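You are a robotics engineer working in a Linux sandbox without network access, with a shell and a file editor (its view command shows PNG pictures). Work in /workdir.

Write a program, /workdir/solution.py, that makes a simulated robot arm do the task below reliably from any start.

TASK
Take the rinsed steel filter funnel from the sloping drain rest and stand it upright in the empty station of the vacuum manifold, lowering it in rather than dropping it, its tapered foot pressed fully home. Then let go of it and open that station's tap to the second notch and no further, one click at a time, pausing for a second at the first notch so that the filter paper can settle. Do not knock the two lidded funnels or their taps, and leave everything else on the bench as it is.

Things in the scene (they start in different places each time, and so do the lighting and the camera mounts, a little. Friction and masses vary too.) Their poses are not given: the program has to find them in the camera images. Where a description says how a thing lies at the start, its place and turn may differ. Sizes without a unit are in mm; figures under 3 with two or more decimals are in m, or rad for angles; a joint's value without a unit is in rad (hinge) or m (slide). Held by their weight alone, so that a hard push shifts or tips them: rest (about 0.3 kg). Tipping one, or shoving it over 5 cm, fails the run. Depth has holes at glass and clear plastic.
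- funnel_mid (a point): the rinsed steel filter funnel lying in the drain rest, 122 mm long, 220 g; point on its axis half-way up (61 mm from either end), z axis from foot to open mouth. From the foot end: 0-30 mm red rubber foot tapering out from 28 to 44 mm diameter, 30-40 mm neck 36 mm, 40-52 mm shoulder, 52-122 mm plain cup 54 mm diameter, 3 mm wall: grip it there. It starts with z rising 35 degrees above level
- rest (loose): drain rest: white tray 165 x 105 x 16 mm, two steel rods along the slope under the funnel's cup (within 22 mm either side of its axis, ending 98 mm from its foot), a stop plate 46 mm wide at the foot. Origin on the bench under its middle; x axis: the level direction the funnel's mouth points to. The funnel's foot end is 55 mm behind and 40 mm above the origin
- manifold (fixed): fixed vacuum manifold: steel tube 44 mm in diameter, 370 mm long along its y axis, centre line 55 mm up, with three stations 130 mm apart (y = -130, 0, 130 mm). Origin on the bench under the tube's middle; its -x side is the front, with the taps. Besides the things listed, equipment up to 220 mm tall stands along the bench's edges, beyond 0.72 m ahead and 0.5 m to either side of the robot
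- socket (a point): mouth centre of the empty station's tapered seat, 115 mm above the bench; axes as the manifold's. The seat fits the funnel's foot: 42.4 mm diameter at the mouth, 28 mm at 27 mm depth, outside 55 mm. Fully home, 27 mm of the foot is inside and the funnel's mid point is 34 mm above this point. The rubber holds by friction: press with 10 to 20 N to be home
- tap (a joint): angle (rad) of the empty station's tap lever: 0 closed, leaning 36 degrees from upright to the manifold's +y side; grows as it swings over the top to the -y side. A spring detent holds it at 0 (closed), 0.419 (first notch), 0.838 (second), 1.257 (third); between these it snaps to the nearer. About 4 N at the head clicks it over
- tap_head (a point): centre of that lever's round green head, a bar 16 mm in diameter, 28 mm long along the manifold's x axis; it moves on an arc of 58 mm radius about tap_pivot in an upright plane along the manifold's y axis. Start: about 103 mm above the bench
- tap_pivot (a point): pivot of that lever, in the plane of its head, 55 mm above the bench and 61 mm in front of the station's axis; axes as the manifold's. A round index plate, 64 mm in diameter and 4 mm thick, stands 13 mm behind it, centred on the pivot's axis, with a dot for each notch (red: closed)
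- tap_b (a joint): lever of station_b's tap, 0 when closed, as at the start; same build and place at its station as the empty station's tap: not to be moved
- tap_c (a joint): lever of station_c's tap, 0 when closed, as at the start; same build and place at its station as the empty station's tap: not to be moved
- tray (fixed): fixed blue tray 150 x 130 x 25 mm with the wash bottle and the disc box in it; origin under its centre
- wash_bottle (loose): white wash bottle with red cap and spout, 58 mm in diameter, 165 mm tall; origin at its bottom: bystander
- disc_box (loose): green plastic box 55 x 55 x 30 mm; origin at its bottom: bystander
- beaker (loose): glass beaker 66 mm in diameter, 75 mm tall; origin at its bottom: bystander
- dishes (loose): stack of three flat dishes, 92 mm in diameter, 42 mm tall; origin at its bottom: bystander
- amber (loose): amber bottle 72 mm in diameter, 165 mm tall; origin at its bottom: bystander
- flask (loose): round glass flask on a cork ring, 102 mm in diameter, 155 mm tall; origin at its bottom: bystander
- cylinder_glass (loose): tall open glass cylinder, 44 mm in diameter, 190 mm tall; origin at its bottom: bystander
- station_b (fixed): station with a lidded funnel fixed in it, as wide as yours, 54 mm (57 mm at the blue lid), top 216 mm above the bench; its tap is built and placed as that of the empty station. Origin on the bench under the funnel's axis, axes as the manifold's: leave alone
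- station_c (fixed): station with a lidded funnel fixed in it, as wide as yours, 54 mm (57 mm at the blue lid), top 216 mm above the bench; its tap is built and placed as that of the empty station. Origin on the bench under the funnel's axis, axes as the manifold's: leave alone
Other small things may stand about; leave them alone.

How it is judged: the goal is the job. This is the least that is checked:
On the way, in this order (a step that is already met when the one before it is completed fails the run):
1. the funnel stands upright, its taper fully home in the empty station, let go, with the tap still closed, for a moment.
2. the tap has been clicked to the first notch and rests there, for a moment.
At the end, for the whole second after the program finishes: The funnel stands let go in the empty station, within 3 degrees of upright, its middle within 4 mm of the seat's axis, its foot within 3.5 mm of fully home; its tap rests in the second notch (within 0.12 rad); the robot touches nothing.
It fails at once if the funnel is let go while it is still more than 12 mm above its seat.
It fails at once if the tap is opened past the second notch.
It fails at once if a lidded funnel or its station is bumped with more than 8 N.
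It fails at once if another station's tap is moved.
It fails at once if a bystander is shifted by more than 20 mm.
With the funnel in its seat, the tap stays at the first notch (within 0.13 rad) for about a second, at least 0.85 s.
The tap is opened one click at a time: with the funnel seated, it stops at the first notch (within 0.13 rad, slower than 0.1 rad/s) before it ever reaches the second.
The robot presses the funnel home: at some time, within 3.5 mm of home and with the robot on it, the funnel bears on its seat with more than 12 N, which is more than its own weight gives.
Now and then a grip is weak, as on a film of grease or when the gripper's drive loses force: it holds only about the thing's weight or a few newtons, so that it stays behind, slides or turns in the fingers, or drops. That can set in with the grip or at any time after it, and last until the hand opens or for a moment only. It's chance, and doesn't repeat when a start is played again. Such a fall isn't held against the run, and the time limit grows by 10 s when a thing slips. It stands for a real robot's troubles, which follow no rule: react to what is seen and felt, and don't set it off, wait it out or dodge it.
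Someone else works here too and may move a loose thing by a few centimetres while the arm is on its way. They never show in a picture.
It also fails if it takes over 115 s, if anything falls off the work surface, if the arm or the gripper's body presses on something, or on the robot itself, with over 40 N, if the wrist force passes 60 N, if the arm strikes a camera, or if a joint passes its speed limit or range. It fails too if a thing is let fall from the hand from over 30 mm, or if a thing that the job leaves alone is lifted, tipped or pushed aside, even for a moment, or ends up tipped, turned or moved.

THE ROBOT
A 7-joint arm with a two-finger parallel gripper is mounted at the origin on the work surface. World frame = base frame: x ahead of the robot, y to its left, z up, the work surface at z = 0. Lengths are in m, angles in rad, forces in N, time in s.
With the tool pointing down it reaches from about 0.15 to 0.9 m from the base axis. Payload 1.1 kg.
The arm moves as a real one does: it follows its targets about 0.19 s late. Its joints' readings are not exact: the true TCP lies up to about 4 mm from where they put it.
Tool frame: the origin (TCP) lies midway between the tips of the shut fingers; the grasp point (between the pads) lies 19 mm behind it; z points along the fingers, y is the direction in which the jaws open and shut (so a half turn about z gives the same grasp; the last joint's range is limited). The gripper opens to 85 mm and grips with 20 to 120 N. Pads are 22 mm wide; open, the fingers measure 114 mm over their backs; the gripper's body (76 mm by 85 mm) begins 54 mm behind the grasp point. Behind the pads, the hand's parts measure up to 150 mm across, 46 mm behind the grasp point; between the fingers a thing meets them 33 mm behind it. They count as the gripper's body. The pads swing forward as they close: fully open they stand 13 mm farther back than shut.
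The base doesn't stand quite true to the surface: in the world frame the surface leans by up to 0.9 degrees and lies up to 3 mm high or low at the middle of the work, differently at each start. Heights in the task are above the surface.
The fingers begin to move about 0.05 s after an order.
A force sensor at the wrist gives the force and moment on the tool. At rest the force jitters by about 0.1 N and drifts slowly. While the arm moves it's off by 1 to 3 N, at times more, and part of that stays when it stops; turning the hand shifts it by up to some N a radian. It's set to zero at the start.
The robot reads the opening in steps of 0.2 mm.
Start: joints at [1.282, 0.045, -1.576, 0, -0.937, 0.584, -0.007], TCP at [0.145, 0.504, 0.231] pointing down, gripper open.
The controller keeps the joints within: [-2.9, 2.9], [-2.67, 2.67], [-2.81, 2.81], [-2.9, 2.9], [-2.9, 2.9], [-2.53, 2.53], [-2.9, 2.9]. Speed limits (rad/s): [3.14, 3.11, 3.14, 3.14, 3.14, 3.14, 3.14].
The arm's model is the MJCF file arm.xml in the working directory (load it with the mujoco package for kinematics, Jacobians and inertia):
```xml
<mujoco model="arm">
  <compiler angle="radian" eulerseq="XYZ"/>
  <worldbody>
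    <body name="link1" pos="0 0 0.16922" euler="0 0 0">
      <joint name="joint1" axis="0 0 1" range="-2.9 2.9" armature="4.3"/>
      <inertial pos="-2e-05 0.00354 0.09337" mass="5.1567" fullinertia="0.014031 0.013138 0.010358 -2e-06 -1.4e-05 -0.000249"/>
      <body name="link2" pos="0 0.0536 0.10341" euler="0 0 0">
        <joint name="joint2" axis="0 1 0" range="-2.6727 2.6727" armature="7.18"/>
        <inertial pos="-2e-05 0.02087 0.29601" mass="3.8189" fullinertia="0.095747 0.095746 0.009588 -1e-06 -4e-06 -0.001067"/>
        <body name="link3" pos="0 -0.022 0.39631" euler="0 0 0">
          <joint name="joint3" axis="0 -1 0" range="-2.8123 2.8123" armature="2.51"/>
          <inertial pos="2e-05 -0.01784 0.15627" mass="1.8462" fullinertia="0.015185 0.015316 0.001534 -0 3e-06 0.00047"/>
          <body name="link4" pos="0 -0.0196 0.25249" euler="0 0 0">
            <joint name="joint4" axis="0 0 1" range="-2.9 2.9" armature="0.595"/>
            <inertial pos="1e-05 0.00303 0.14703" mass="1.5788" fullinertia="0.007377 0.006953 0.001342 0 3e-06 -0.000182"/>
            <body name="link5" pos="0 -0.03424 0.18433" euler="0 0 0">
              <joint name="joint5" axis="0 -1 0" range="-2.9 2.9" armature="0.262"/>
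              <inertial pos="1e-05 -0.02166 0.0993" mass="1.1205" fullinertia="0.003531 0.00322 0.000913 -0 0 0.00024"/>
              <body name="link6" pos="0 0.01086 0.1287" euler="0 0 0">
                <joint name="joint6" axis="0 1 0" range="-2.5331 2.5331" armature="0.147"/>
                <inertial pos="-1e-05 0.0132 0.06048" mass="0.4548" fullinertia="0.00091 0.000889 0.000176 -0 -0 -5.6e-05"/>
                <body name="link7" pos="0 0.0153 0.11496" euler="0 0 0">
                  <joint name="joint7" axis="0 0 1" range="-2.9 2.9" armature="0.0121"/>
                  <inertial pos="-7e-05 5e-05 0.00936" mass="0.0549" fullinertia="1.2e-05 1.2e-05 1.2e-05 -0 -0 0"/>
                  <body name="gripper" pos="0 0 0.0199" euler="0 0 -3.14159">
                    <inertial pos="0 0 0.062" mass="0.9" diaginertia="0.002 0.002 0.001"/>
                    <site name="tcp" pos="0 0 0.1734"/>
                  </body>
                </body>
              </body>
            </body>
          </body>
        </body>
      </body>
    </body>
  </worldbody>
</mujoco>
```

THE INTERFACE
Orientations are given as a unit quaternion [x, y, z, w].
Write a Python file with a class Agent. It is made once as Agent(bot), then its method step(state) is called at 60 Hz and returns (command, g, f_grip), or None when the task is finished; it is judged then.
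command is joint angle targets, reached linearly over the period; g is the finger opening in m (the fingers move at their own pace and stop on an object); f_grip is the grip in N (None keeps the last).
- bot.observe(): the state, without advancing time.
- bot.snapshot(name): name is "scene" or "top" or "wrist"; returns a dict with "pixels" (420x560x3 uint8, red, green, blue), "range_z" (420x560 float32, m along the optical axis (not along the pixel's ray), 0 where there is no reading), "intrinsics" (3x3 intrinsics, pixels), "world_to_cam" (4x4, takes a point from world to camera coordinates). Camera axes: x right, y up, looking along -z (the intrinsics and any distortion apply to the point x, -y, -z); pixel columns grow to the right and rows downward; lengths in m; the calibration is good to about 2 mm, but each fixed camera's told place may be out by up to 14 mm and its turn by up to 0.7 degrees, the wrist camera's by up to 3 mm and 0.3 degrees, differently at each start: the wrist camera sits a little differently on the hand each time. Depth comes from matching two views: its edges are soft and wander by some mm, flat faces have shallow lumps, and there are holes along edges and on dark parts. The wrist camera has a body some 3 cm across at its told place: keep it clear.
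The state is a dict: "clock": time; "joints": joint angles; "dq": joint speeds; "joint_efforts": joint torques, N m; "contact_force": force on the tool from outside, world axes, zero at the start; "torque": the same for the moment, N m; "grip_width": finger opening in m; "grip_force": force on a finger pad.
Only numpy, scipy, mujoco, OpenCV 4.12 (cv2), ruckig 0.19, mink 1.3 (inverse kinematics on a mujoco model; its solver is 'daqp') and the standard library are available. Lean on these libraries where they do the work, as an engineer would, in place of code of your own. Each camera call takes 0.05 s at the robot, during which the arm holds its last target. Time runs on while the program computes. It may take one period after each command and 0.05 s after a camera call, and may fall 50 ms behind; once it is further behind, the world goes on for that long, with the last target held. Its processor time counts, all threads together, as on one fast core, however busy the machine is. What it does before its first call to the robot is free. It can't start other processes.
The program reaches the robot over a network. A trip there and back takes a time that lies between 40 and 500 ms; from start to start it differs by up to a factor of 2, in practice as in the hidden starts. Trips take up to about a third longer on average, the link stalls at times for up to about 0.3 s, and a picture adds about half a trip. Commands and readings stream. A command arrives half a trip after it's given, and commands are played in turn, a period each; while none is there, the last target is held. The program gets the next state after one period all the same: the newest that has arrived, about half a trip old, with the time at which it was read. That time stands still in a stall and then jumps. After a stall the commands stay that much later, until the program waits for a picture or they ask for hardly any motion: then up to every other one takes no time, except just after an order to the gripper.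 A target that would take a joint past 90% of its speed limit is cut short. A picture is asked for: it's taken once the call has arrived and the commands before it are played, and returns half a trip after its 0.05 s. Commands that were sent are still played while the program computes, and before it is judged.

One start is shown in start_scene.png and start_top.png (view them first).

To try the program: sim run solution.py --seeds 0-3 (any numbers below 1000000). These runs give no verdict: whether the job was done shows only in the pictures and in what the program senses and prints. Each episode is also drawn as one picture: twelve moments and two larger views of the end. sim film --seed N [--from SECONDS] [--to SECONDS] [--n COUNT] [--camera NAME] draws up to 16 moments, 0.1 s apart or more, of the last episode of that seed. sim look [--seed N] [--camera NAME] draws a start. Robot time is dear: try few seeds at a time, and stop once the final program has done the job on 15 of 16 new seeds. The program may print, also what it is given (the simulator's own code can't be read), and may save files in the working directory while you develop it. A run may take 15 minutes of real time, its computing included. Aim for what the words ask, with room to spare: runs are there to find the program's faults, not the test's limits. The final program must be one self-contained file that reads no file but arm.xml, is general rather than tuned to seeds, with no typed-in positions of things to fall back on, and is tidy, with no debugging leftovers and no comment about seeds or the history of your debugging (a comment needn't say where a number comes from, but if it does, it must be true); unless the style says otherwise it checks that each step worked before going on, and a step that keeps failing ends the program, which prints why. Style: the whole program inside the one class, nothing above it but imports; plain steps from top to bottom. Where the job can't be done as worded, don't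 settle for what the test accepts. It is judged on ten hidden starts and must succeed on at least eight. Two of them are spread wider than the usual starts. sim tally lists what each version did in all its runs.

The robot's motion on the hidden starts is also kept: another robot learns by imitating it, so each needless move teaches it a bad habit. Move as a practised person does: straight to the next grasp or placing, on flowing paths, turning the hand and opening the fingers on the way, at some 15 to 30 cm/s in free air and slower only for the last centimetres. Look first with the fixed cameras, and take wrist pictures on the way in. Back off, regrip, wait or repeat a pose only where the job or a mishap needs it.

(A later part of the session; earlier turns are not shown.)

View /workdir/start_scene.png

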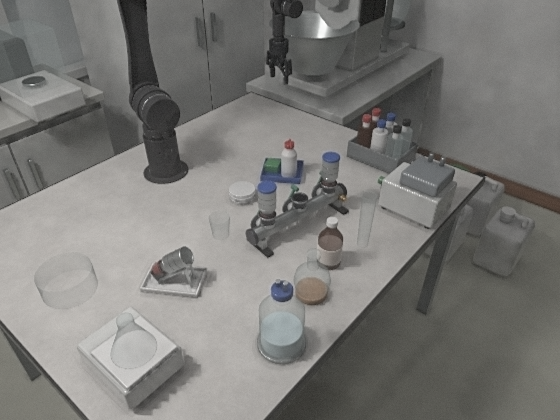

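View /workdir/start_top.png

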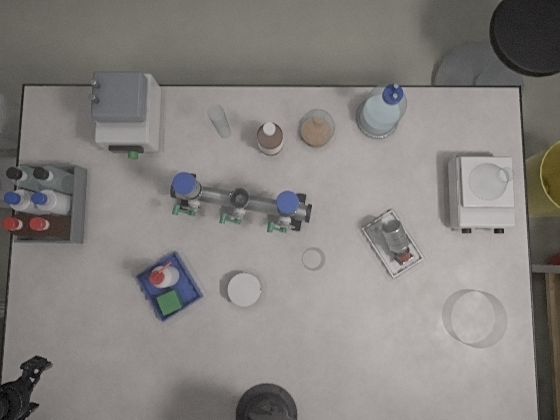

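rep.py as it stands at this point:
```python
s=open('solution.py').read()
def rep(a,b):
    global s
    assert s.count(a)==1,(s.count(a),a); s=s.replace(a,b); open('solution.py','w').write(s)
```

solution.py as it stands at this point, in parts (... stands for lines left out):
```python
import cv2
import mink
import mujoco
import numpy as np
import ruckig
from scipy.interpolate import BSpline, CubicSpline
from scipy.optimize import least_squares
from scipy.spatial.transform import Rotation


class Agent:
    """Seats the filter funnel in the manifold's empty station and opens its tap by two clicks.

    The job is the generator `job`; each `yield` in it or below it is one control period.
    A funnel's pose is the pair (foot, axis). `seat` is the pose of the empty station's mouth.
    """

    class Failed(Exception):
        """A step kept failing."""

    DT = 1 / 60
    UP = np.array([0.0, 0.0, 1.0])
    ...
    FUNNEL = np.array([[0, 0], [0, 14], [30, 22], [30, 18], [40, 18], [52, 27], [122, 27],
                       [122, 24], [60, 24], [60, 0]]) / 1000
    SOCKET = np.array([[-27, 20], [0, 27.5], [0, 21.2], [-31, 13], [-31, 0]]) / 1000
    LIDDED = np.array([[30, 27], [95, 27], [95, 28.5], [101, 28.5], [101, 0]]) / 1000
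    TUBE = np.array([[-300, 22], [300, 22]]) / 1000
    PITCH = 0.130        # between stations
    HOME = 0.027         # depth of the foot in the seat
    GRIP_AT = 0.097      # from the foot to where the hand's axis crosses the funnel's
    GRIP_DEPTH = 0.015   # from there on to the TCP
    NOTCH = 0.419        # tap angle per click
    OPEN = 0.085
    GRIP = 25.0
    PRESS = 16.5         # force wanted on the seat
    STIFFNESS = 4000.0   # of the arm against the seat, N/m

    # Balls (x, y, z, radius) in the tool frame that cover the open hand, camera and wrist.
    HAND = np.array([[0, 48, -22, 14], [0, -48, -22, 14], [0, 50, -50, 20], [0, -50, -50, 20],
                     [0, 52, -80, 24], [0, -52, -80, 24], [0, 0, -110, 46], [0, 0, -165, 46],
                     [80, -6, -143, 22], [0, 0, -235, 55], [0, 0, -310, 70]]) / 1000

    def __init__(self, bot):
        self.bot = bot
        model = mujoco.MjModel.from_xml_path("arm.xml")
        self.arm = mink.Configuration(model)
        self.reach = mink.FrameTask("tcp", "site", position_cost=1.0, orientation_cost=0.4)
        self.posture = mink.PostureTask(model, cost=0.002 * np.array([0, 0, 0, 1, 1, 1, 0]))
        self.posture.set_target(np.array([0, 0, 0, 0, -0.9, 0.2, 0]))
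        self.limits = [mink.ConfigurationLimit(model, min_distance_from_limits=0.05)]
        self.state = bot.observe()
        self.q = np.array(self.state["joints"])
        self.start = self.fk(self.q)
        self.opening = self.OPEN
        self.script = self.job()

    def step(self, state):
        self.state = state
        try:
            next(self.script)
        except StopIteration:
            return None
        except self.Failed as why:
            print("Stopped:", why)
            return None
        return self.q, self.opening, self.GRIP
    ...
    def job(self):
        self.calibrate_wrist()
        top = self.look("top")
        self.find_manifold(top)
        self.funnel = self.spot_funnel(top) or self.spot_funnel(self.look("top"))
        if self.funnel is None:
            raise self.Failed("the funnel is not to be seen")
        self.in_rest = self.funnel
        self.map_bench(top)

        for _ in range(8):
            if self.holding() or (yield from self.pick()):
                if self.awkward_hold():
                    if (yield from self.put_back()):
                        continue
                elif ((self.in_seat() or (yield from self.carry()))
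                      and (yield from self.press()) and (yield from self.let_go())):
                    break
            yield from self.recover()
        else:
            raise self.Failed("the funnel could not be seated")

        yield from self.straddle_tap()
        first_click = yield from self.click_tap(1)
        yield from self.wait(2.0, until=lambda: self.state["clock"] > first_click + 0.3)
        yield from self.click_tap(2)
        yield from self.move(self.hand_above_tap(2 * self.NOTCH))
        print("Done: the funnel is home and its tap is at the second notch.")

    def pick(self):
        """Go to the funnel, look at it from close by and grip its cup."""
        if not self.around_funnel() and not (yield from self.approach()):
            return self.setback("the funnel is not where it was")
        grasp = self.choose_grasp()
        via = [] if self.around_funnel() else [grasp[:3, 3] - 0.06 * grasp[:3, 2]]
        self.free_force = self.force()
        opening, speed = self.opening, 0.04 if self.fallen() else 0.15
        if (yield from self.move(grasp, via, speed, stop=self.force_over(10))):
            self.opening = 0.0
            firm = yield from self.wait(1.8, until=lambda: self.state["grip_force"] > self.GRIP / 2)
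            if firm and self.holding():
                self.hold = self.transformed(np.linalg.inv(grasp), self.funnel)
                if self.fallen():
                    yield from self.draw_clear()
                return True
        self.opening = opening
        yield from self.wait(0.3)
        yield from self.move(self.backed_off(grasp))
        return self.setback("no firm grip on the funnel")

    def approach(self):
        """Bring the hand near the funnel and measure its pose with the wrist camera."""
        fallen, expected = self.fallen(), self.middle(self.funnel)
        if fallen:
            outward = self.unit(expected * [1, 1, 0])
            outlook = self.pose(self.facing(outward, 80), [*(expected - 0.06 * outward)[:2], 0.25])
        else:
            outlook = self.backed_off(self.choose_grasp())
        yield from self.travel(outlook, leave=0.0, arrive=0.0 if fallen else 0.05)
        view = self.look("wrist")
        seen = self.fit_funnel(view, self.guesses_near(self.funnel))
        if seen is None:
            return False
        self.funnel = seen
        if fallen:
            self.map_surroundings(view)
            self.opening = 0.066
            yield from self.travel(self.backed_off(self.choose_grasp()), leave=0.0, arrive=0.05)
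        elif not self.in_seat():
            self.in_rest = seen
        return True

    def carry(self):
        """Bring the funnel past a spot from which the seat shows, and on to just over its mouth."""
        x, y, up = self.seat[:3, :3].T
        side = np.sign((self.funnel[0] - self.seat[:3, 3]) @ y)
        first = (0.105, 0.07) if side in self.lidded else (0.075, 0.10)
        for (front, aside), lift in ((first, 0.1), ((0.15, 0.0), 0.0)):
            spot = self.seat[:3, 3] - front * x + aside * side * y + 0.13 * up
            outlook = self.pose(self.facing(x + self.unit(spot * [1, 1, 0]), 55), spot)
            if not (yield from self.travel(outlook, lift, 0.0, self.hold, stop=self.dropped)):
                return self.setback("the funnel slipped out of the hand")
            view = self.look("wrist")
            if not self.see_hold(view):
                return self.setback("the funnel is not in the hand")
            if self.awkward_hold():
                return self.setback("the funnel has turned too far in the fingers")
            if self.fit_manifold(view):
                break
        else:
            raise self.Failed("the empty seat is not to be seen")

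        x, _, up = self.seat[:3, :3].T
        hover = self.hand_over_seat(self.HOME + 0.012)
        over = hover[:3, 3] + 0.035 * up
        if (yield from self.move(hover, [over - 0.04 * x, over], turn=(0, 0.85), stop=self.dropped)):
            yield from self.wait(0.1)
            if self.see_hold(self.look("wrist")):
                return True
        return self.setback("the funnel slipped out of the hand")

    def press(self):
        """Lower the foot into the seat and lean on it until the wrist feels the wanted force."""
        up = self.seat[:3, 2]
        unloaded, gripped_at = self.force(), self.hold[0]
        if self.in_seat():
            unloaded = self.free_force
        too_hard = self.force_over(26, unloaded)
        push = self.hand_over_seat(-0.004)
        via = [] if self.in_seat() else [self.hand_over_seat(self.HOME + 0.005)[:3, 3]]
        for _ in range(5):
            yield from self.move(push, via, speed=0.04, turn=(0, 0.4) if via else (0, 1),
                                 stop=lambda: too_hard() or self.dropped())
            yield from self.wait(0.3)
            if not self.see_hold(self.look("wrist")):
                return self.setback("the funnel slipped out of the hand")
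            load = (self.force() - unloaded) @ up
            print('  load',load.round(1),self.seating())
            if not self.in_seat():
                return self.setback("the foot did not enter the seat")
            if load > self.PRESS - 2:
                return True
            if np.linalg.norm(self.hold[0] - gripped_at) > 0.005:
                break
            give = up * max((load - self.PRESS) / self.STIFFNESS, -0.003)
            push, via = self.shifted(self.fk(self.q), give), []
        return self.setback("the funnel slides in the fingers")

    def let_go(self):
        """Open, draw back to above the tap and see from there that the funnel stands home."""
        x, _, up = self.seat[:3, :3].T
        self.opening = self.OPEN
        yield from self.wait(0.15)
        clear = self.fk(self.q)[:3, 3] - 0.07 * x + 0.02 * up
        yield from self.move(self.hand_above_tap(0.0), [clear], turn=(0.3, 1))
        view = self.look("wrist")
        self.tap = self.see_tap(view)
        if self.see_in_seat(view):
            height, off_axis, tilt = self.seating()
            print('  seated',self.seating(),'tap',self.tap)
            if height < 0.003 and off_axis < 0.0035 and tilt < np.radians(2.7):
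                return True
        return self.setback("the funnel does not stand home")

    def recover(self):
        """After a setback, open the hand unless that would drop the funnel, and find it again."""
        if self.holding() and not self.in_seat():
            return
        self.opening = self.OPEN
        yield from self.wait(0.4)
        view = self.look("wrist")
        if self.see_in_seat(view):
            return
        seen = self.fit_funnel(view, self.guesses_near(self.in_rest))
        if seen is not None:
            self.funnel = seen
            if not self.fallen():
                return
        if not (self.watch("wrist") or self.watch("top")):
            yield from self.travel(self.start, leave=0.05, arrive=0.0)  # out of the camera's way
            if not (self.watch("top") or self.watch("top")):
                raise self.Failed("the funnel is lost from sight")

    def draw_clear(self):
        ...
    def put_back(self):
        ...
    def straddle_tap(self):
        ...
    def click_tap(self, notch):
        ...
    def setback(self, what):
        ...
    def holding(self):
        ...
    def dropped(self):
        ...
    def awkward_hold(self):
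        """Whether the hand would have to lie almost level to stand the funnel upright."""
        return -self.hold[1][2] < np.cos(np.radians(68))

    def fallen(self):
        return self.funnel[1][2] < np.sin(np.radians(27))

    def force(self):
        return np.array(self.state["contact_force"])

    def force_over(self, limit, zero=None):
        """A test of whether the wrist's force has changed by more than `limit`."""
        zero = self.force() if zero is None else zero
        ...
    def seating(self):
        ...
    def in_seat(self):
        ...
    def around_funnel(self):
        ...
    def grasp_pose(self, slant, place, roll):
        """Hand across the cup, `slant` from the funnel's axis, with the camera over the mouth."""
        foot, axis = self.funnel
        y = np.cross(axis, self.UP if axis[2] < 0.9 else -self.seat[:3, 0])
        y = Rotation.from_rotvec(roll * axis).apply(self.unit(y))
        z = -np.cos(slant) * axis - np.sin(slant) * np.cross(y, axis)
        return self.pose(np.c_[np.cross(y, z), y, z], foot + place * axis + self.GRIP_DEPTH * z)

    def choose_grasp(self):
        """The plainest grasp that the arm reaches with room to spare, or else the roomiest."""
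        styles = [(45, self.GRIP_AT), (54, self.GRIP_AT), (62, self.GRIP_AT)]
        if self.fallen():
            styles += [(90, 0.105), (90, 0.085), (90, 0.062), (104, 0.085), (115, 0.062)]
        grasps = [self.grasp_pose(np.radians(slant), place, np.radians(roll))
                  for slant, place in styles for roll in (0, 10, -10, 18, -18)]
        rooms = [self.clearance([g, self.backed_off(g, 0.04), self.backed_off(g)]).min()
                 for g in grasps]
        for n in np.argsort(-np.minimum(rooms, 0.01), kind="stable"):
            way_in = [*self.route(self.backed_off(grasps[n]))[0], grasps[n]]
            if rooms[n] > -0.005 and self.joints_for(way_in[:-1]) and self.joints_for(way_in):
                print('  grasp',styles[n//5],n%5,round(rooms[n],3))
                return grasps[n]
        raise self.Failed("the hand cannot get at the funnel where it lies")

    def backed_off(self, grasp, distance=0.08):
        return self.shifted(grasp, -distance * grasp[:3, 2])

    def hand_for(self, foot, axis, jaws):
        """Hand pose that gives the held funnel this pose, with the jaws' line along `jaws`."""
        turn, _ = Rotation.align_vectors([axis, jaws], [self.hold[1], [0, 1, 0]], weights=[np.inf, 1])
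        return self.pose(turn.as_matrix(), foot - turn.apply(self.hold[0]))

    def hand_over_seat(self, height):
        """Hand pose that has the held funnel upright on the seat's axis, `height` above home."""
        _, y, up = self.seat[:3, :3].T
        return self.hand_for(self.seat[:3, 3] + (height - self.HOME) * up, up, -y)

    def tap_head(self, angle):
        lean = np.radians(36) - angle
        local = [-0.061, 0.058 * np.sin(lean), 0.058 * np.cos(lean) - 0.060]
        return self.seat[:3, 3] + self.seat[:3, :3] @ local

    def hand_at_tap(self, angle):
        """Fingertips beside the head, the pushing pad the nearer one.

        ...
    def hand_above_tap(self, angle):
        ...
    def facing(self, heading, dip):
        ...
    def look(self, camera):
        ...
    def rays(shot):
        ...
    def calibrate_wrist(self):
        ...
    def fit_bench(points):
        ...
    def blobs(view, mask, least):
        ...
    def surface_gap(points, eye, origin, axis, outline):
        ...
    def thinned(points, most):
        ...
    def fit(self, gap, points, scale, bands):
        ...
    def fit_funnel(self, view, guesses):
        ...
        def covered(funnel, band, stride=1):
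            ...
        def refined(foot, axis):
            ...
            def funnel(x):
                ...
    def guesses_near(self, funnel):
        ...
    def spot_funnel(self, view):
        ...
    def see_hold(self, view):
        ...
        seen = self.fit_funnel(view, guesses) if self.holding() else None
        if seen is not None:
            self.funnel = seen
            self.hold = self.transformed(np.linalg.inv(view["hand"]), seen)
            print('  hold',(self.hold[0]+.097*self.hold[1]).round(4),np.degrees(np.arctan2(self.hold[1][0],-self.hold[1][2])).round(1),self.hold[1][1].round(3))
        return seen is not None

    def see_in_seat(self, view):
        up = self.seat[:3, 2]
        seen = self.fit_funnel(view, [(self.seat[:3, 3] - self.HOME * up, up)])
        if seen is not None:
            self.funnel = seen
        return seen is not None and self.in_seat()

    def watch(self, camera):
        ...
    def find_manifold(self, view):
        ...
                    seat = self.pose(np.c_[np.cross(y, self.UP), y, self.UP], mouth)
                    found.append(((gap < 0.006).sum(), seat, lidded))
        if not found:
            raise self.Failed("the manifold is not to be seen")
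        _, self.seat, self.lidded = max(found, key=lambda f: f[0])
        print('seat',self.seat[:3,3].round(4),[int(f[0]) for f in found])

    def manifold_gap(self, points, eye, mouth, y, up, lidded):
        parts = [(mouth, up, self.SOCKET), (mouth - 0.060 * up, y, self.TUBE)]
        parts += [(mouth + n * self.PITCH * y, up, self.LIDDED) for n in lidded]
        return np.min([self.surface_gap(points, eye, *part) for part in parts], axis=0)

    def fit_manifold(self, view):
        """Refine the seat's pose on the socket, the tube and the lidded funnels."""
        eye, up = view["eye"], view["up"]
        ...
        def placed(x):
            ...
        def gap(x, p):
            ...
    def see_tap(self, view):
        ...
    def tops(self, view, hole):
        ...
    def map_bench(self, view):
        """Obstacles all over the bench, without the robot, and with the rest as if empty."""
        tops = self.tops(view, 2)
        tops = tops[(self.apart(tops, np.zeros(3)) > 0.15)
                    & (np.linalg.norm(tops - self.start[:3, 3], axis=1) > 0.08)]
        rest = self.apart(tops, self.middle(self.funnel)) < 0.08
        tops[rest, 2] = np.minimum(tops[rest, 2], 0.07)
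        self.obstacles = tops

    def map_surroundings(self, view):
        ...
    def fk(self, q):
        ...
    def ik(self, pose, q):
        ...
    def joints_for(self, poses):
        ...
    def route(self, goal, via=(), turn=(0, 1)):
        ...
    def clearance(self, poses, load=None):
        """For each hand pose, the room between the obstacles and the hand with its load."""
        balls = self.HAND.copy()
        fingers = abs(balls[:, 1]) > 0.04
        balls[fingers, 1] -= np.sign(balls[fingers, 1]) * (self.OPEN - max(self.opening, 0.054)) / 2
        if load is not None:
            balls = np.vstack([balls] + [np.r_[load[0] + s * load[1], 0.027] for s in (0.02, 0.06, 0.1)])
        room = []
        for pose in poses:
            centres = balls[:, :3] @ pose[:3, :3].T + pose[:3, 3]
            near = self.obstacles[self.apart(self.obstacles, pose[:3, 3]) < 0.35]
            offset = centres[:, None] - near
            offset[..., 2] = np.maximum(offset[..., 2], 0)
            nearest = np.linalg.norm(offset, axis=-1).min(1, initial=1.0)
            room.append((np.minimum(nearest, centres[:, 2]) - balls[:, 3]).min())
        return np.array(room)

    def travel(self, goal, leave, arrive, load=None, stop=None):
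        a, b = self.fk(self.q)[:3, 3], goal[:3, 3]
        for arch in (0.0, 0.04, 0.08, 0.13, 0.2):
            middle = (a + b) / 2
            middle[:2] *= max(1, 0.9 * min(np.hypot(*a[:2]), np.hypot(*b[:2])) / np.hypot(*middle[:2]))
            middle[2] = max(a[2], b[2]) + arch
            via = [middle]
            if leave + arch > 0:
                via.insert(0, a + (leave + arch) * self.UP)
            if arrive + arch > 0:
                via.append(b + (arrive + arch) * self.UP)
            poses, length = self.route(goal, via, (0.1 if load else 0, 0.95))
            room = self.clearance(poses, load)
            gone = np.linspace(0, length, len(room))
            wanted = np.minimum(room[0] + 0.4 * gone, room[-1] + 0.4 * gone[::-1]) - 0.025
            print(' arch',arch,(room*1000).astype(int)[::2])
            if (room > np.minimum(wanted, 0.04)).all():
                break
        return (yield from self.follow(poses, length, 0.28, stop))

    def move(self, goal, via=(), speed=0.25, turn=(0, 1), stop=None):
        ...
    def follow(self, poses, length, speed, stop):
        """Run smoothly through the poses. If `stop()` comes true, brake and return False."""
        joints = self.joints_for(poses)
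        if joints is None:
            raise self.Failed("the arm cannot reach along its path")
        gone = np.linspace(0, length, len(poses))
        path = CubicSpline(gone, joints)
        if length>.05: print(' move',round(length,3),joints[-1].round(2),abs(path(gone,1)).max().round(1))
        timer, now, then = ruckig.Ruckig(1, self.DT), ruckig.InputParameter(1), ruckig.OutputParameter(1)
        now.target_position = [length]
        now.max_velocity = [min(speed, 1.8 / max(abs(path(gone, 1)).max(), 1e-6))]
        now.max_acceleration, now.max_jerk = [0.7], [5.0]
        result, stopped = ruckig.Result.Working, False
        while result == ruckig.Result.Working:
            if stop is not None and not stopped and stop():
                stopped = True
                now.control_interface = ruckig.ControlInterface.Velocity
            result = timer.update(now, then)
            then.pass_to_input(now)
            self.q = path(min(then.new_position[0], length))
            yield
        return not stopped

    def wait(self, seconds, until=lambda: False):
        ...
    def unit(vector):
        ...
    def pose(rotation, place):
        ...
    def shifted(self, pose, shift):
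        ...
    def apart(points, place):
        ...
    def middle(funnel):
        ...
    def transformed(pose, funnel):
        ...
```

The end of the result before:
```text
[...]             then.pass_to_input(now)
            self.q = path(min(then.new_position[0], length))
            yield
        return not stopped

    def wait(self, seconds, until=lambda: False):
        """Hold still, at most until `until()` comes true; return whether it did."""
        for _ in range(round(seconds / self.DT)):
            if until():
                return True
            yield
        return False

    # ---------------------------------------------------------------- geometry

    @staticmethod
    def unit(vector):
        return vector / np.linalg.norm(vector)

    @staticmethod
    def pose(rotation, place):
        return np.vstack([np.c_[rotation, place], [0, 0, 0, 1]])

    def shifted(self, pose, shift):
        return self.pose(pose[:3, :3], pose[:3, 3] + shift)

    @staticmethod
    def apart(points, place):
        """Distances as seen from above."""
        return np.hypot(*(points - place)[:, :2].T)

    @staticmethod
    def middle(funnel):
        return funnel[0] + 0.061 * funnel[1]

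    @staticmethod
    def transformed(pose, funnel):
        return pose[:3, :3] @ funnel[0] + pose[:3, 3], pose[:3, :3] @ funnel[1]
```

```bash
cd /workdir; for s in $(seq 22 51); do sim look --seed $s --camera top >/dev/null & (( s%4==0 )) && wait; done; wait; python -c "
import cv2,numpy as np
im=[cv2.putText(cv2.imread(f'pics/look_{i}.png')[90:370,60:500].copy(),str(i),(5,270),0,.8,(0,0,255),2) for i in range(22,52)]
cv2.imwrite('m.png',np.vstack([np.hstack(im[i:i+5]) for i in range(0,30,5)]))"
```

View /workdir/m.png

```text
[ WARN:0@0.106] global loadsave.cpp:275 findDecoder imread_('pics/look_37.png'): can't open/read file: check file path/integrity
Traceback (most recent call last):
  File "<string>", line 3, in <module>
    im=[cv2.putText(cv2.imread(f'pics/look_{i}.png')[90:370,60:500].copy(),str(i),(5,270),0,.8,(0,0,255),2) for i in range(22,52)]
                    ~~~~~~~~~~~~~~~~~~~~~~~~~~~~~~~~^^^^^^^^^^^^^^^
TypeError: 'NoneType' object is not subscriptable
```

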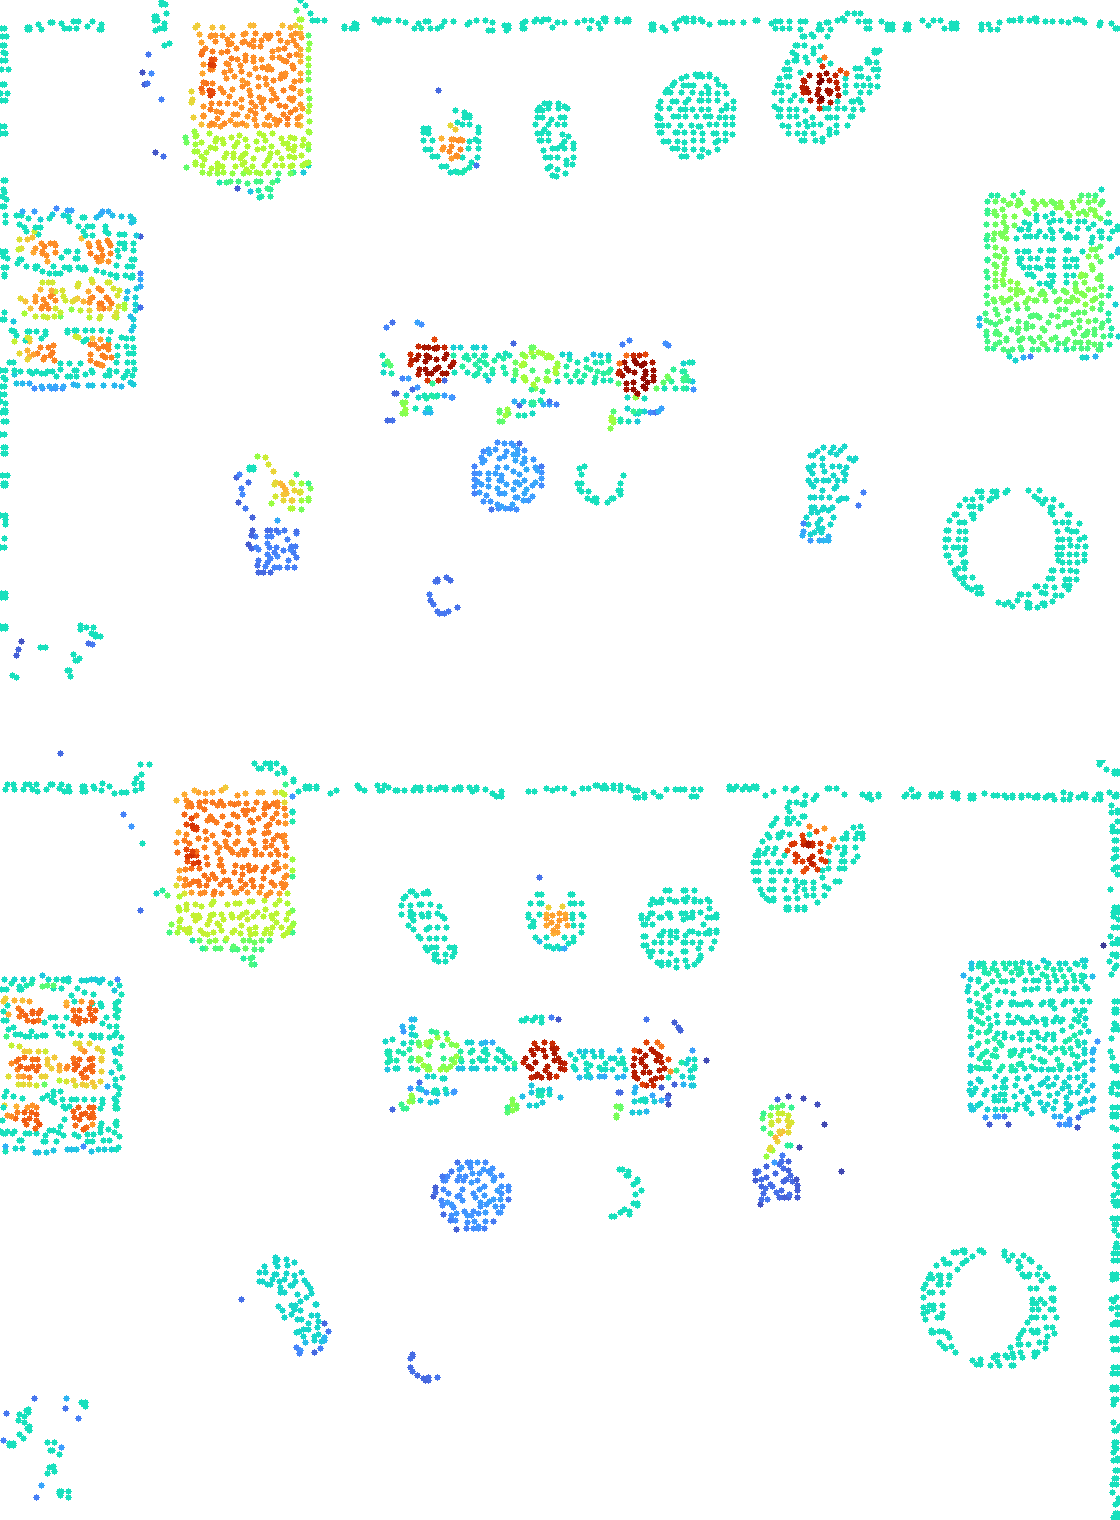

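```bash
cd /workdir; for s in $(seq 22 51); do [ -f pics/look_$s.png ] || sim look --seed $s --camera top; done; python -c "
import cv2,numpy as np,os
im=[cv2.putText(cv2.imread(f'pics/look_{i}.png')[90:370,60:500].copy(),str(i),(5,270),0,.8,(0,0,255),2) if os.path.exists(f'pics/look_{i}.png') else np.zeros((280,440,3),'u1') for i in range(22,52)]
cv2.imwrite('m.png',np.vstack([np.hstack(im[i:i+5]) for i in range(0,30,5)]))"
```

View /workdir/m.png

```text
picture: /workdir/pics/look_37.png
picture: /workdir/pics/look_38.png
picture: /workdir/pics/look_39.png
picture: /workdir/pics/look_40.png
picture: /workdir/pics/look_41.png
picture: /workdir/pics/look_42.png
picture: /workdir/pics/look_43.png
picture: /workdir/pics/look_44.png
picture: /workdir/pics/look_45.png
picture: /workdir/pics/look_46.png
picture: /workdir/pics/look_47.png
picture: /workdir/pics/look_48.png
picture: /workdir/pics/look_49.png
picture: /workdir/pics/look_50.png
picture: /workdir/pics/look_51.png
```

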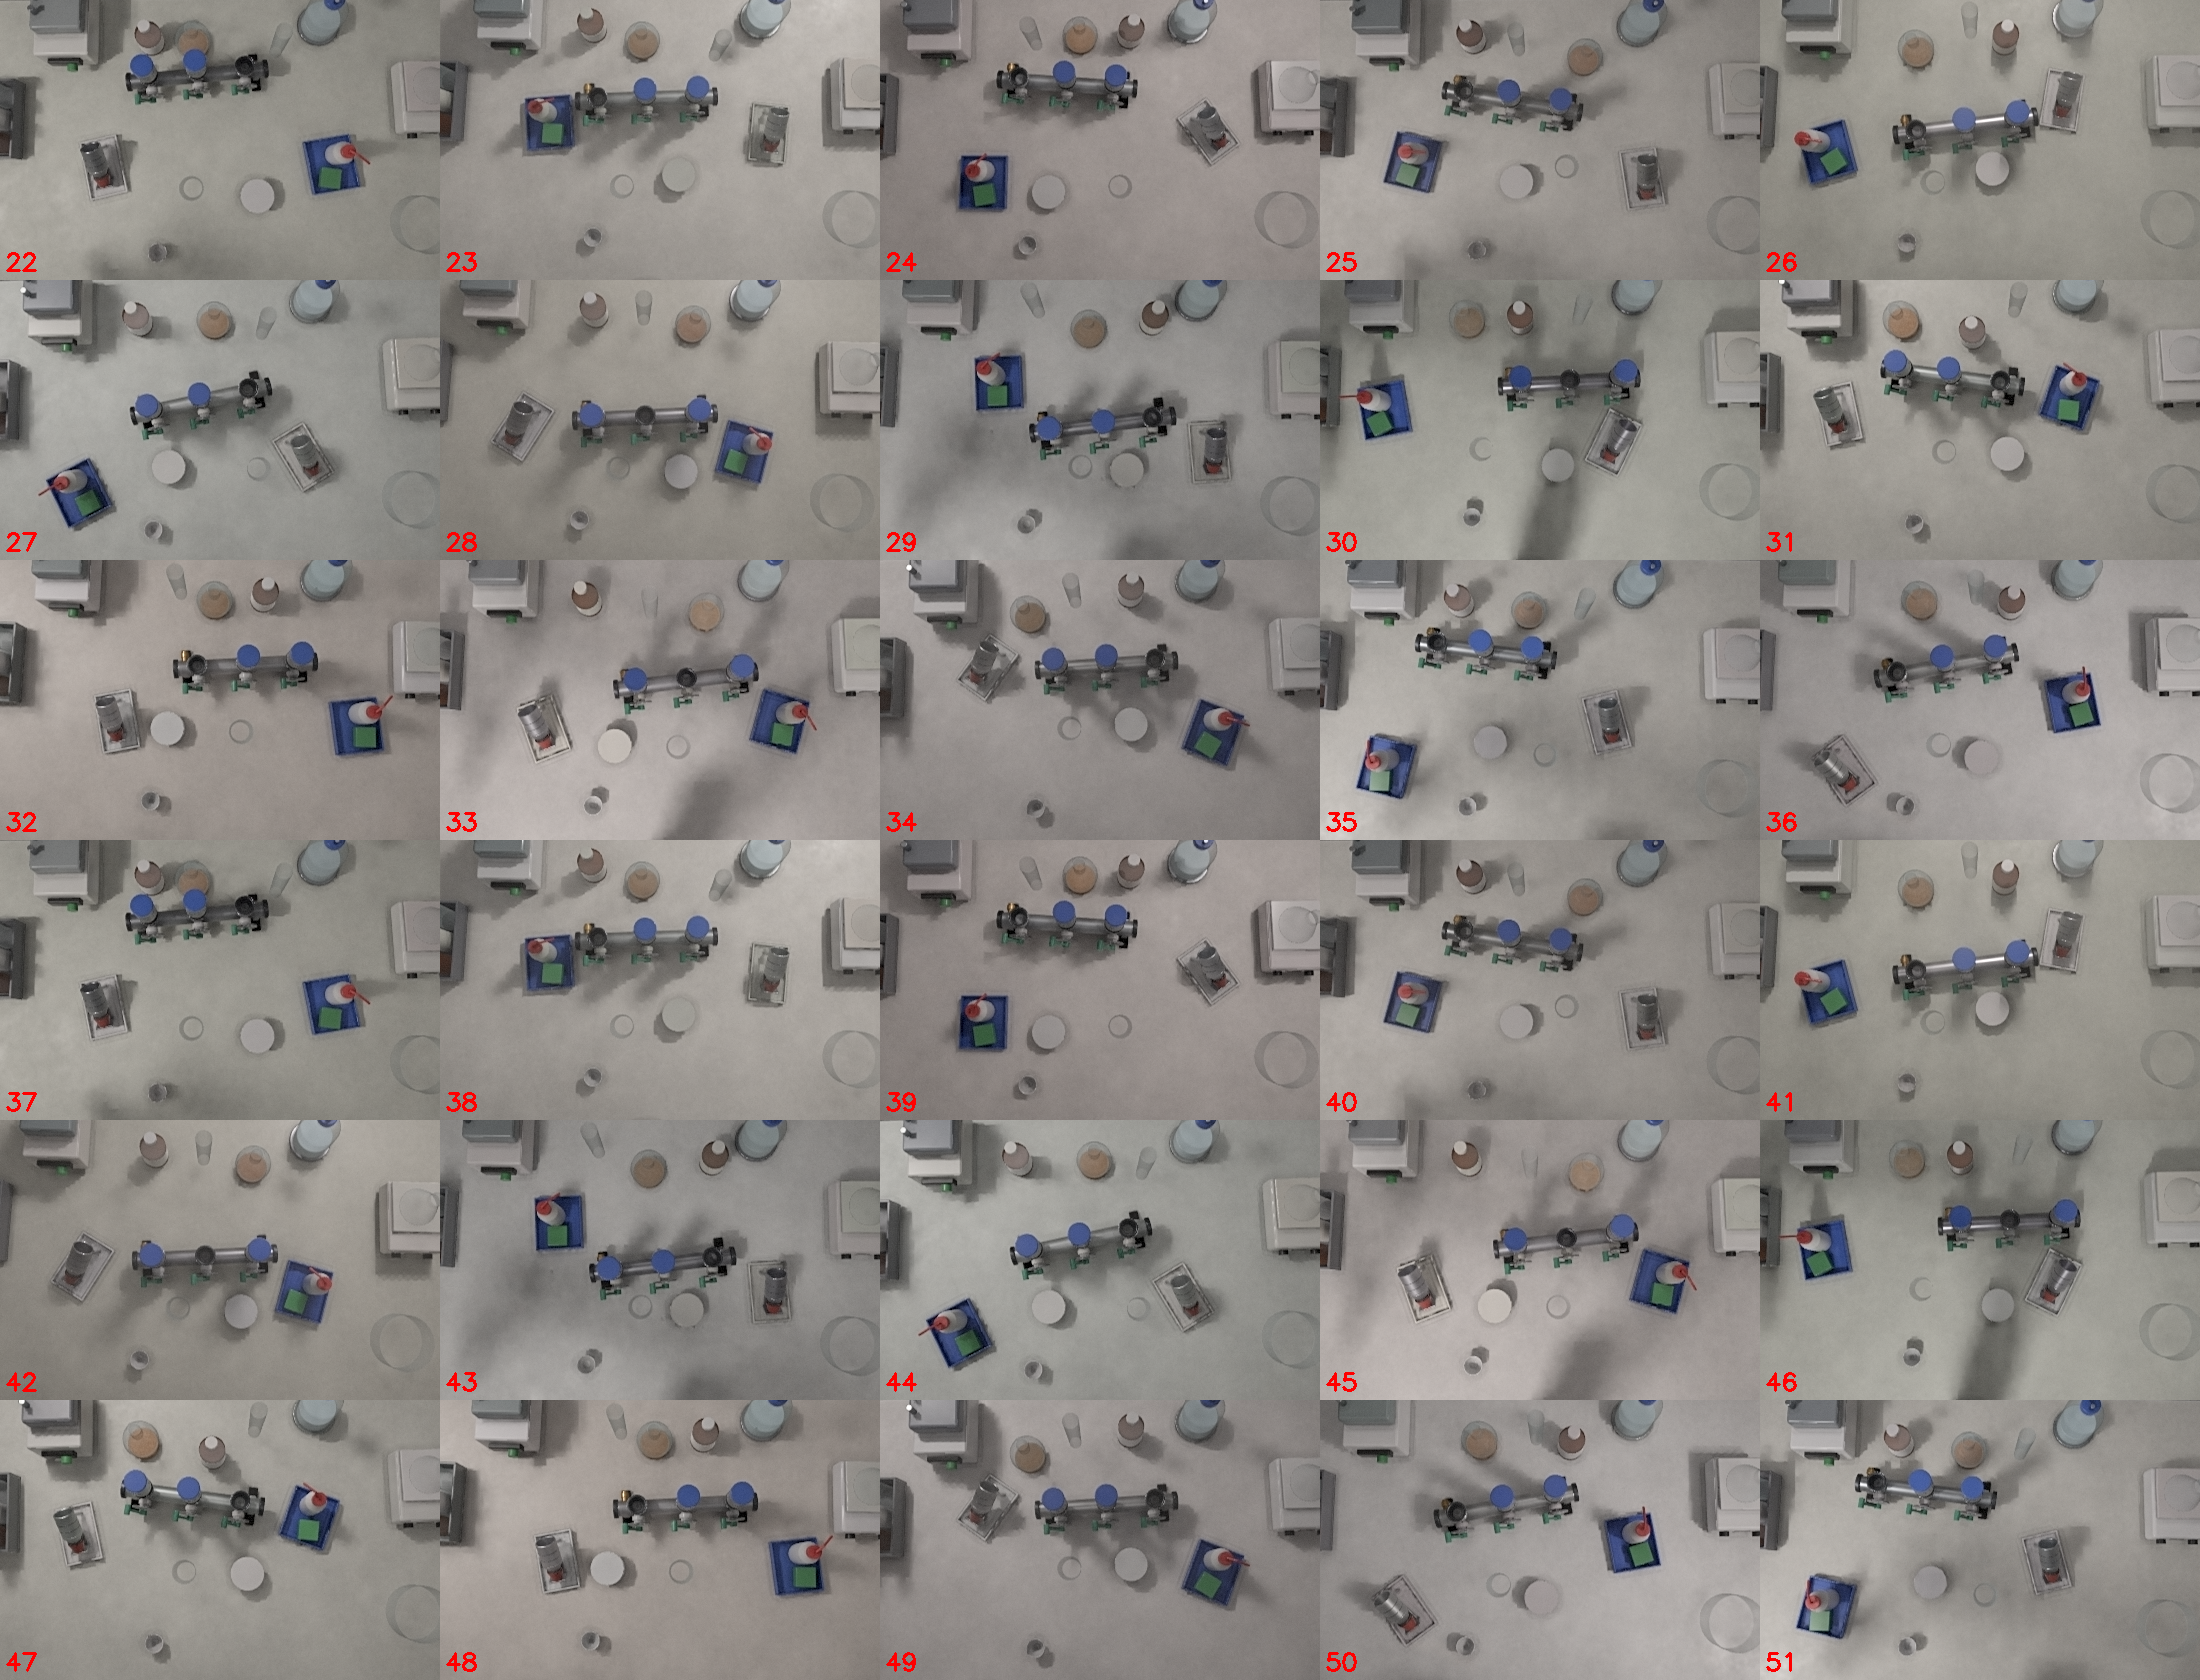

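```bash
cd /workdir; python - <<'E'
import rep as R,re
from rep import rep
def cut(a,b): return R.s[R.s.index(a):R.s.index(b)]
R.s=re.sub(r"(?m)^ *(if length>\.05: )?print\('.*\n","",R.s)
rep('''        rest = self.apart(tops, self.middle(self.funnel)) < 0.08
        tops[rest, 2] = np.minimum(tops[rest, 2], 0.07)
        self.obstacles = tops
''','''        self.obstacles = tops[self.apart(tops, self.middle(self.funnel)) > 0.08]
''')
rep("without the robot, and with the rest as if empty.","leaving out the robot and the funnel in its rest.")
rep(cut("        styles = [(45","    def backed_off"),'''        styles = [(45, self.GRIP_AT), (54, self.GRIP_AT), (62, self.GRIP_AT)]
        ample, least = 0.02, -0.02
        if self.fallen():
            styles += [(90, 0.105), (90, 0.085), (90, 0.062), (104, 0.085), (115, 0.062)]
            ample, least = 0.01, -0.005
        grasps = [self.grasp_pose(np.radians(slant), place, np.radians(roll))
                  for slant, place in styles for roll in (0, 10, -10, 18, -18)]
        rooms = [self.clearance([g, self.backed_off(g, 0.04), self.backed_off(g)]).min()
                 for g in grasps]
        for n in np.argsort(-np.minimum(rooms, ample), kind="stable"):
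            way_in = [*self.route(self.backed_off(grasps[n]))[0], grasps[n]]
            if rooms[n] > least and self.joints_for(way_in[:-1]) and self.joints_for(way_in):
                return grasps[n]
        raise self.Failed("the hand cannot get at the funnel where it lies")

''')
rep("        elif not self.in_seat():\n            self.in_rest = seen","        elif not self.upright():\n            self.in_rest = seen")
rep("    def force(self):","    def upright(self):\n        return self.funnel[1][2] > 0.9\n\n    def force(self):")
rep("self.UP if axis[2] < 0.9 else -self.seat[:3, 0])","-self.seat[:3, 0] if self.upright() else self.UP)")
rep(cut("    def see_in_seat","    def watch"),'''    def see_at_seat(self, view):
        """Measure the funnel's pose if it stands in or about the seat."""
        up = self.seat[:3, 2]
        seen = self.fit_funnel(view, [(self.seat[:3, 3] - self.HOME * up, up)])
        if seen is not None:
            self.funnel = seen
        return seen is not None

''')
R.s=R.s.replace("see_in_seat","see_at_seat")
rep('''        unloaded, gripped_at = self.force(), self.hold[0]
        if self.in_seat():
            unloaded = self.free_force
        too_hard = self.force_over(26, unloaded)
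        push = self.hand_over_seat(-0.004)
        via = [] if self.in_seat() else [self.hand_over_seat(self.HOME + 0.005)[:3, 3]]
''','''        if self.in_seat():
            unloaded, via = self.empty_force, []
        else:
            unloaded, via = self.force(), [self.hand_over_seat(self.HOME + 0.005)[:3, 3]]
        too_hard, gripped_at = self.force_over(26, unloaded), self.hold[0]
        push = self.hand_over_seat(-0.004)  # aimed below home: the arm's give sets the force
''')
rep("self.free_force = self.force()","self.empty_force = self.force()")
rep("    STIFFNESS = 4000.0 ","    STIFFNESS = 4500.0 ")
rep("        self.opening = self.OPEN\n        self.script = self.job()\n",'''        self.opening = self.OPEN

        self.told_mount = self.mount = None  # wrist camera in the tool frame, as told and corrected
        self.seat = None         # pose of the empty station's mouth
        self.lidded = None       # places of the lidded funnels, in stations along y from the seat
        self.obstacles = None    # points on the tops of things
        self.funnel = None       # the funnel as last seen
        self.in_rest = None      # the funnel as it lay in its rest
        self.hold = None         # the funnel in the tool frame
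        self.empty_force = None  # wrist force just before the last grip
        self.tap = None          # the lever's angle as last seen
        self.script = self.job()
''')
rep("A funnel's pose is the pair (foot, axis). `seat` is the pose of the empty station's mouth.","A funnel's pose is the pair (foot, axis); other poses are 4x4 matrices.")
rep('''        a, b = self.fk(self.q)[:3, 3], goal[:3, 3]
        for arch''','''        """Cross the bench on the lowest arch that clears the obstacles.

        `leave` and `arrive` are the heights by which the path at least rises and comes down.
        """
        a, b = self.fk(self.q)[:3, 3], goal[:3, 3]
        radius = 0.9 * min(np.hypot(*a[:2]), np.hypot(*b[:2]))
        for arch''')
rep("            middle[:2] *= max(1, 0.9 * min(np.hypot(*a[:2]), np.hypot(*b[:2])) / np.hypot(*middle[:2]))\n","            middle[:2] *= max(1, radius / np.hypot(*middle[:2]))  # bow out round the base\n")
rep('''            balls = np.vstack([balls] + [np.r_[load[0] + s * load[1], 0.027] for s in (0.02, 0.06, 0.1)])
''','''            foot, axis = load
            balls = np.vstack([balls, *([*(foot + s * axis), 0.027] for s in (0.02, 0.06, 0.1))])
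''')
rep('''        timer, now, then = ruckig.Ruckig(1, self.DT), ruckig.InputParameter(1), ruckig.OutputParameter(1)
''','''        timer = ruckig.Ruckig(1, self.DT)
        now, then = ruckig.InputParameter(1), ruckig.OutputParameter(1)
''')
rep('''        balls[fingers, 1] -= np.sign(balls[fingers, 1]) * (self.OPEN - max(self.opening, 0.054)) / 2
''','''        inward = (self.OPEN - max(self.opening, 0.054)) / 2
        balls[fingers, 1] -= inward * np.sign(balls[fingers, 1])
''')
rep('''        first = (0.105, 0.07) if side in self.lidded else (0.075, 0.10)
        for (front, aside), lift in ((first, 0.1), ((0.15, 0.0), 0.0)):
''','''        on_the_way = (0.105, 0.07) if side in self.lidded else (0.075, 0.10)
        for (front, aside), lift in ((on_the_way, 0.1), ((0.15, 0.0), 0.0)):
''')
rep('''    def manifold_gap(self, points, eye, mouth, y, up, lidded):
''','''    def manifold_gap(self, points, eye, mouth, y, up, lidded):
        """Distance of each point from the socket, the tube or one of the lidded funnels."""
''')
rep('''    def tap_head(self, angle):
''','''    def tap_head(self, angle):
        """Where the middle of the lever's head is at this tap angle."""
''')
rep("        yield from self.wait(2.0, until=lambda: self.state[\"clock\"] > first_click + 0.3)\n","        # With the look at the lever and the next push's run-up, the paper gets a good second.\n        yield from self.wait(2.0, until=lambda: self.state[\"clock\"] > first_click + 0.3)\n")
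rep('''        for _ in range(8):
            if self.holding()''','''        # Pick, carry, press and let go. After a setback, go on from where the funnel is.
        for _ in range(8):
            if self.holding()''')
E
grep -n "print" solution.py; awk 'length>100{print FILENAME": "FNR": "length}' solution.py
cat > diag.py <<'E'

_Log=Agent
class Agent(_Log):
    def choose_grasp(s):
        g=super().choose_grasp(); a=s.funnel[1]
        print(' grasp slant %.0f roll %.0f room %.0f'%(np.degrees(np.arccos(-g[:3,2]@a)),np.degrees(np.arcsin(g[2,1])),1e3*s.clearance([g,s.backed_off(g)]).min()),'mid',s.middle(s.funnel).round(3)); return g
    def fit_manifold(s,v):
        m=s.seat[:3,3].copy(); r=super().fit_manifold(v); print(' seat',r,s.seat[:3,3].round(3),'shift',(s.seat[:3,3]-m).round(3),'yaw %.0f'%np.degrees(np.arcsin(s.seat[1,0]))); return r
    def see_hold(s,v):
        r=super().see_hold(v); f,a=s.hold; print(' hold',r,'%.1f'%np.degrees(np.arctan2(a[0],-a[2])),((f+.097*a)*1e3).round(1),'F',s.force().round(1)); return r
    def see_at_seat(s,v):
        r=super().see_at_seat(v); h,o,t=s.seating(); print(' at seat',r,'h %.1f off %.1f tilt %.1f'%(h*1e3,o*1e3,np.degrees(t))); return r
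    def see_tap(s,v):
        r=super().see_tap(v); print(' tap',r and round(r,2)); return r
E
mv data/r_* old; cat solution.py devtail.py diag.py > dev.py; sim run dev.py --seeds 38,41,46,50 | grep -v drawn
```

```text
77:            print("Stopped:", why)
112:        print("Done: the funnel is home and its tap is at the second notch.")
299:        print(f"{self.state['clock']:.1f} s: {what}")
solution.py: 180: 101
solution.py: 373: 102
seed 38: ran (22.18 s, 0.65 s of it while the program computed)
  peaks (forces smoothed over 0.04 s; joint_speed as a share of its limit): {'wrist_N': 18.29, 'joint_speed': 0.46}
  printed:
     grasp slant 45 roll 0 room 83 mid [ 0.515 -0.329  0.075]
     grasp slant 45 roll 0 room 91 mid [ 0.503 -0.341  0.08 ]
     hold True 45.2 [  0.6   0.  -14.1] F [-1.2  0.1 -2.7]
     seat True [0.584 0.139 0.112] shift [-0.008 -0.01  -0.003] yaw 3
     hold True 45.1 [  0.5   0.  -14. ] F [-1.2  0.5 -2.8]
     hold True 46.1 [  0.7   0.1 -14.2] F [-10.4  -4.1  14.5]
     tap 0.0
     at seat True h 0.4 off 1.0 tilt 0.1
     tap 0.43
     tap 0.85
    Done: the funnel is home and its tap is at the second notch.
    saved data/r_1799215446.130.pkl
seed 41: ran (22.47 s, 0.68 s of it while the program computed)
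  peaks (forces smoothed over 0.04 s; joint_speed as a share of its limit): {'wrist_N': 21.69, 'joint_speed': 0.33}
  printed:
     grasp slant 45 roll 0 room 73 mid [ 0.593 -0.271  0.076]
     grasp slant 45 roll 0 room 63 mid [ 0.602 -0.283  0.083]
     hold True 45.2 [ -0.3   0.  -13.2] F [ 0.6  0.7 -2.8]
     seat True [0.506 0.12  0.116] shift [ 0.007 -0.009 -0.002] yaw 7
     hold True 45.2 [ -0.3   0.1 -13.2] F [ 0.7  0.5 -2.6]
     hold True 46.7 [ -0.3   0.1 -13.5] F [-10.7  -5.2  17.8]
     tap 0.01
     at seat True h 0.5 off 1.1 tilt 0.3
     tap 0.43
     tap 0.84
    Done: the funnel is home and its tap is at the second notch.
    saved data/r_1799215446.804.pkl
seed 46: ran (21.94 s, 0.66 s of it while the program computed)
  peaks (forces smoothed over 0.04 s; joint_speed as a share of its limit): {'wrist_N': 15.32, 'joint_speed': 0.51}
  printed:
     grasp slant 45 roll 0 room 38 mid [ 0.413 -0.254  0.061]
     grasp slant 45 roll 0 room 38 mid [ 0.411 -0.252  0.077]
     hold True 45.4 [ -0.3  -0.  -13.6] F [ 1.3  0.  -2.2]
     seat True [ 0.581 -0.122  0.116] shift [-0.002  0.003  0.011] yaw 3
     hold True 45.4 [ -0.4   0.  -13.5] F [ 1.1  0.1 -2.2]
     hold True 46.4 [ -0.3   0.  -13.7] F [-6.4  3.6 13.3]
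     tap -0.01
     at seat True h -0.5 off 0.1 tilt 0.3
     tap 0.41
     tap 0.85
    Done: the funnel is home and its tap is at the second notch.
    saved data/r_1799215446.220.pkl
seed 50: ran (18.77 s, 0.58 s of it while the program computed)
  peaks (forces smoothed over 0.04 s; joint_speed as a share of its limit): {'wrist_N': 22.02, 'joint_speed': 0.37}
  printed:
     grasp slant 45 roll 0 room 68 mid [0.292 0.309 0.078]
     grasp slant 45 roll 0 room 62 mid [0.305 0.321 0.079]
     hold True 45.1 [  0.2   0.1 -14.1] F [ 2.6  2.8 -2.6]
     seat True [0.567 0.163 0.113] shift [ 0.009  0.011 -0.002] yaw 10
     hold True 45.3 [  0.3   0.  -14. ] F [ 3.   2.8 -2.6]
     hold True 46.9 [  0.3   0.1 -14.3] F [-10.6   0.4  17.1]
     tap 0.01
     at seat True h 1.2 off 0.2 tilt 0.2
     tap 0.43
     tap 0.83
    Done: the funnel is home and its tap is at the second notch.
    saved data/r_1799215444.196.pkl
4 run
```

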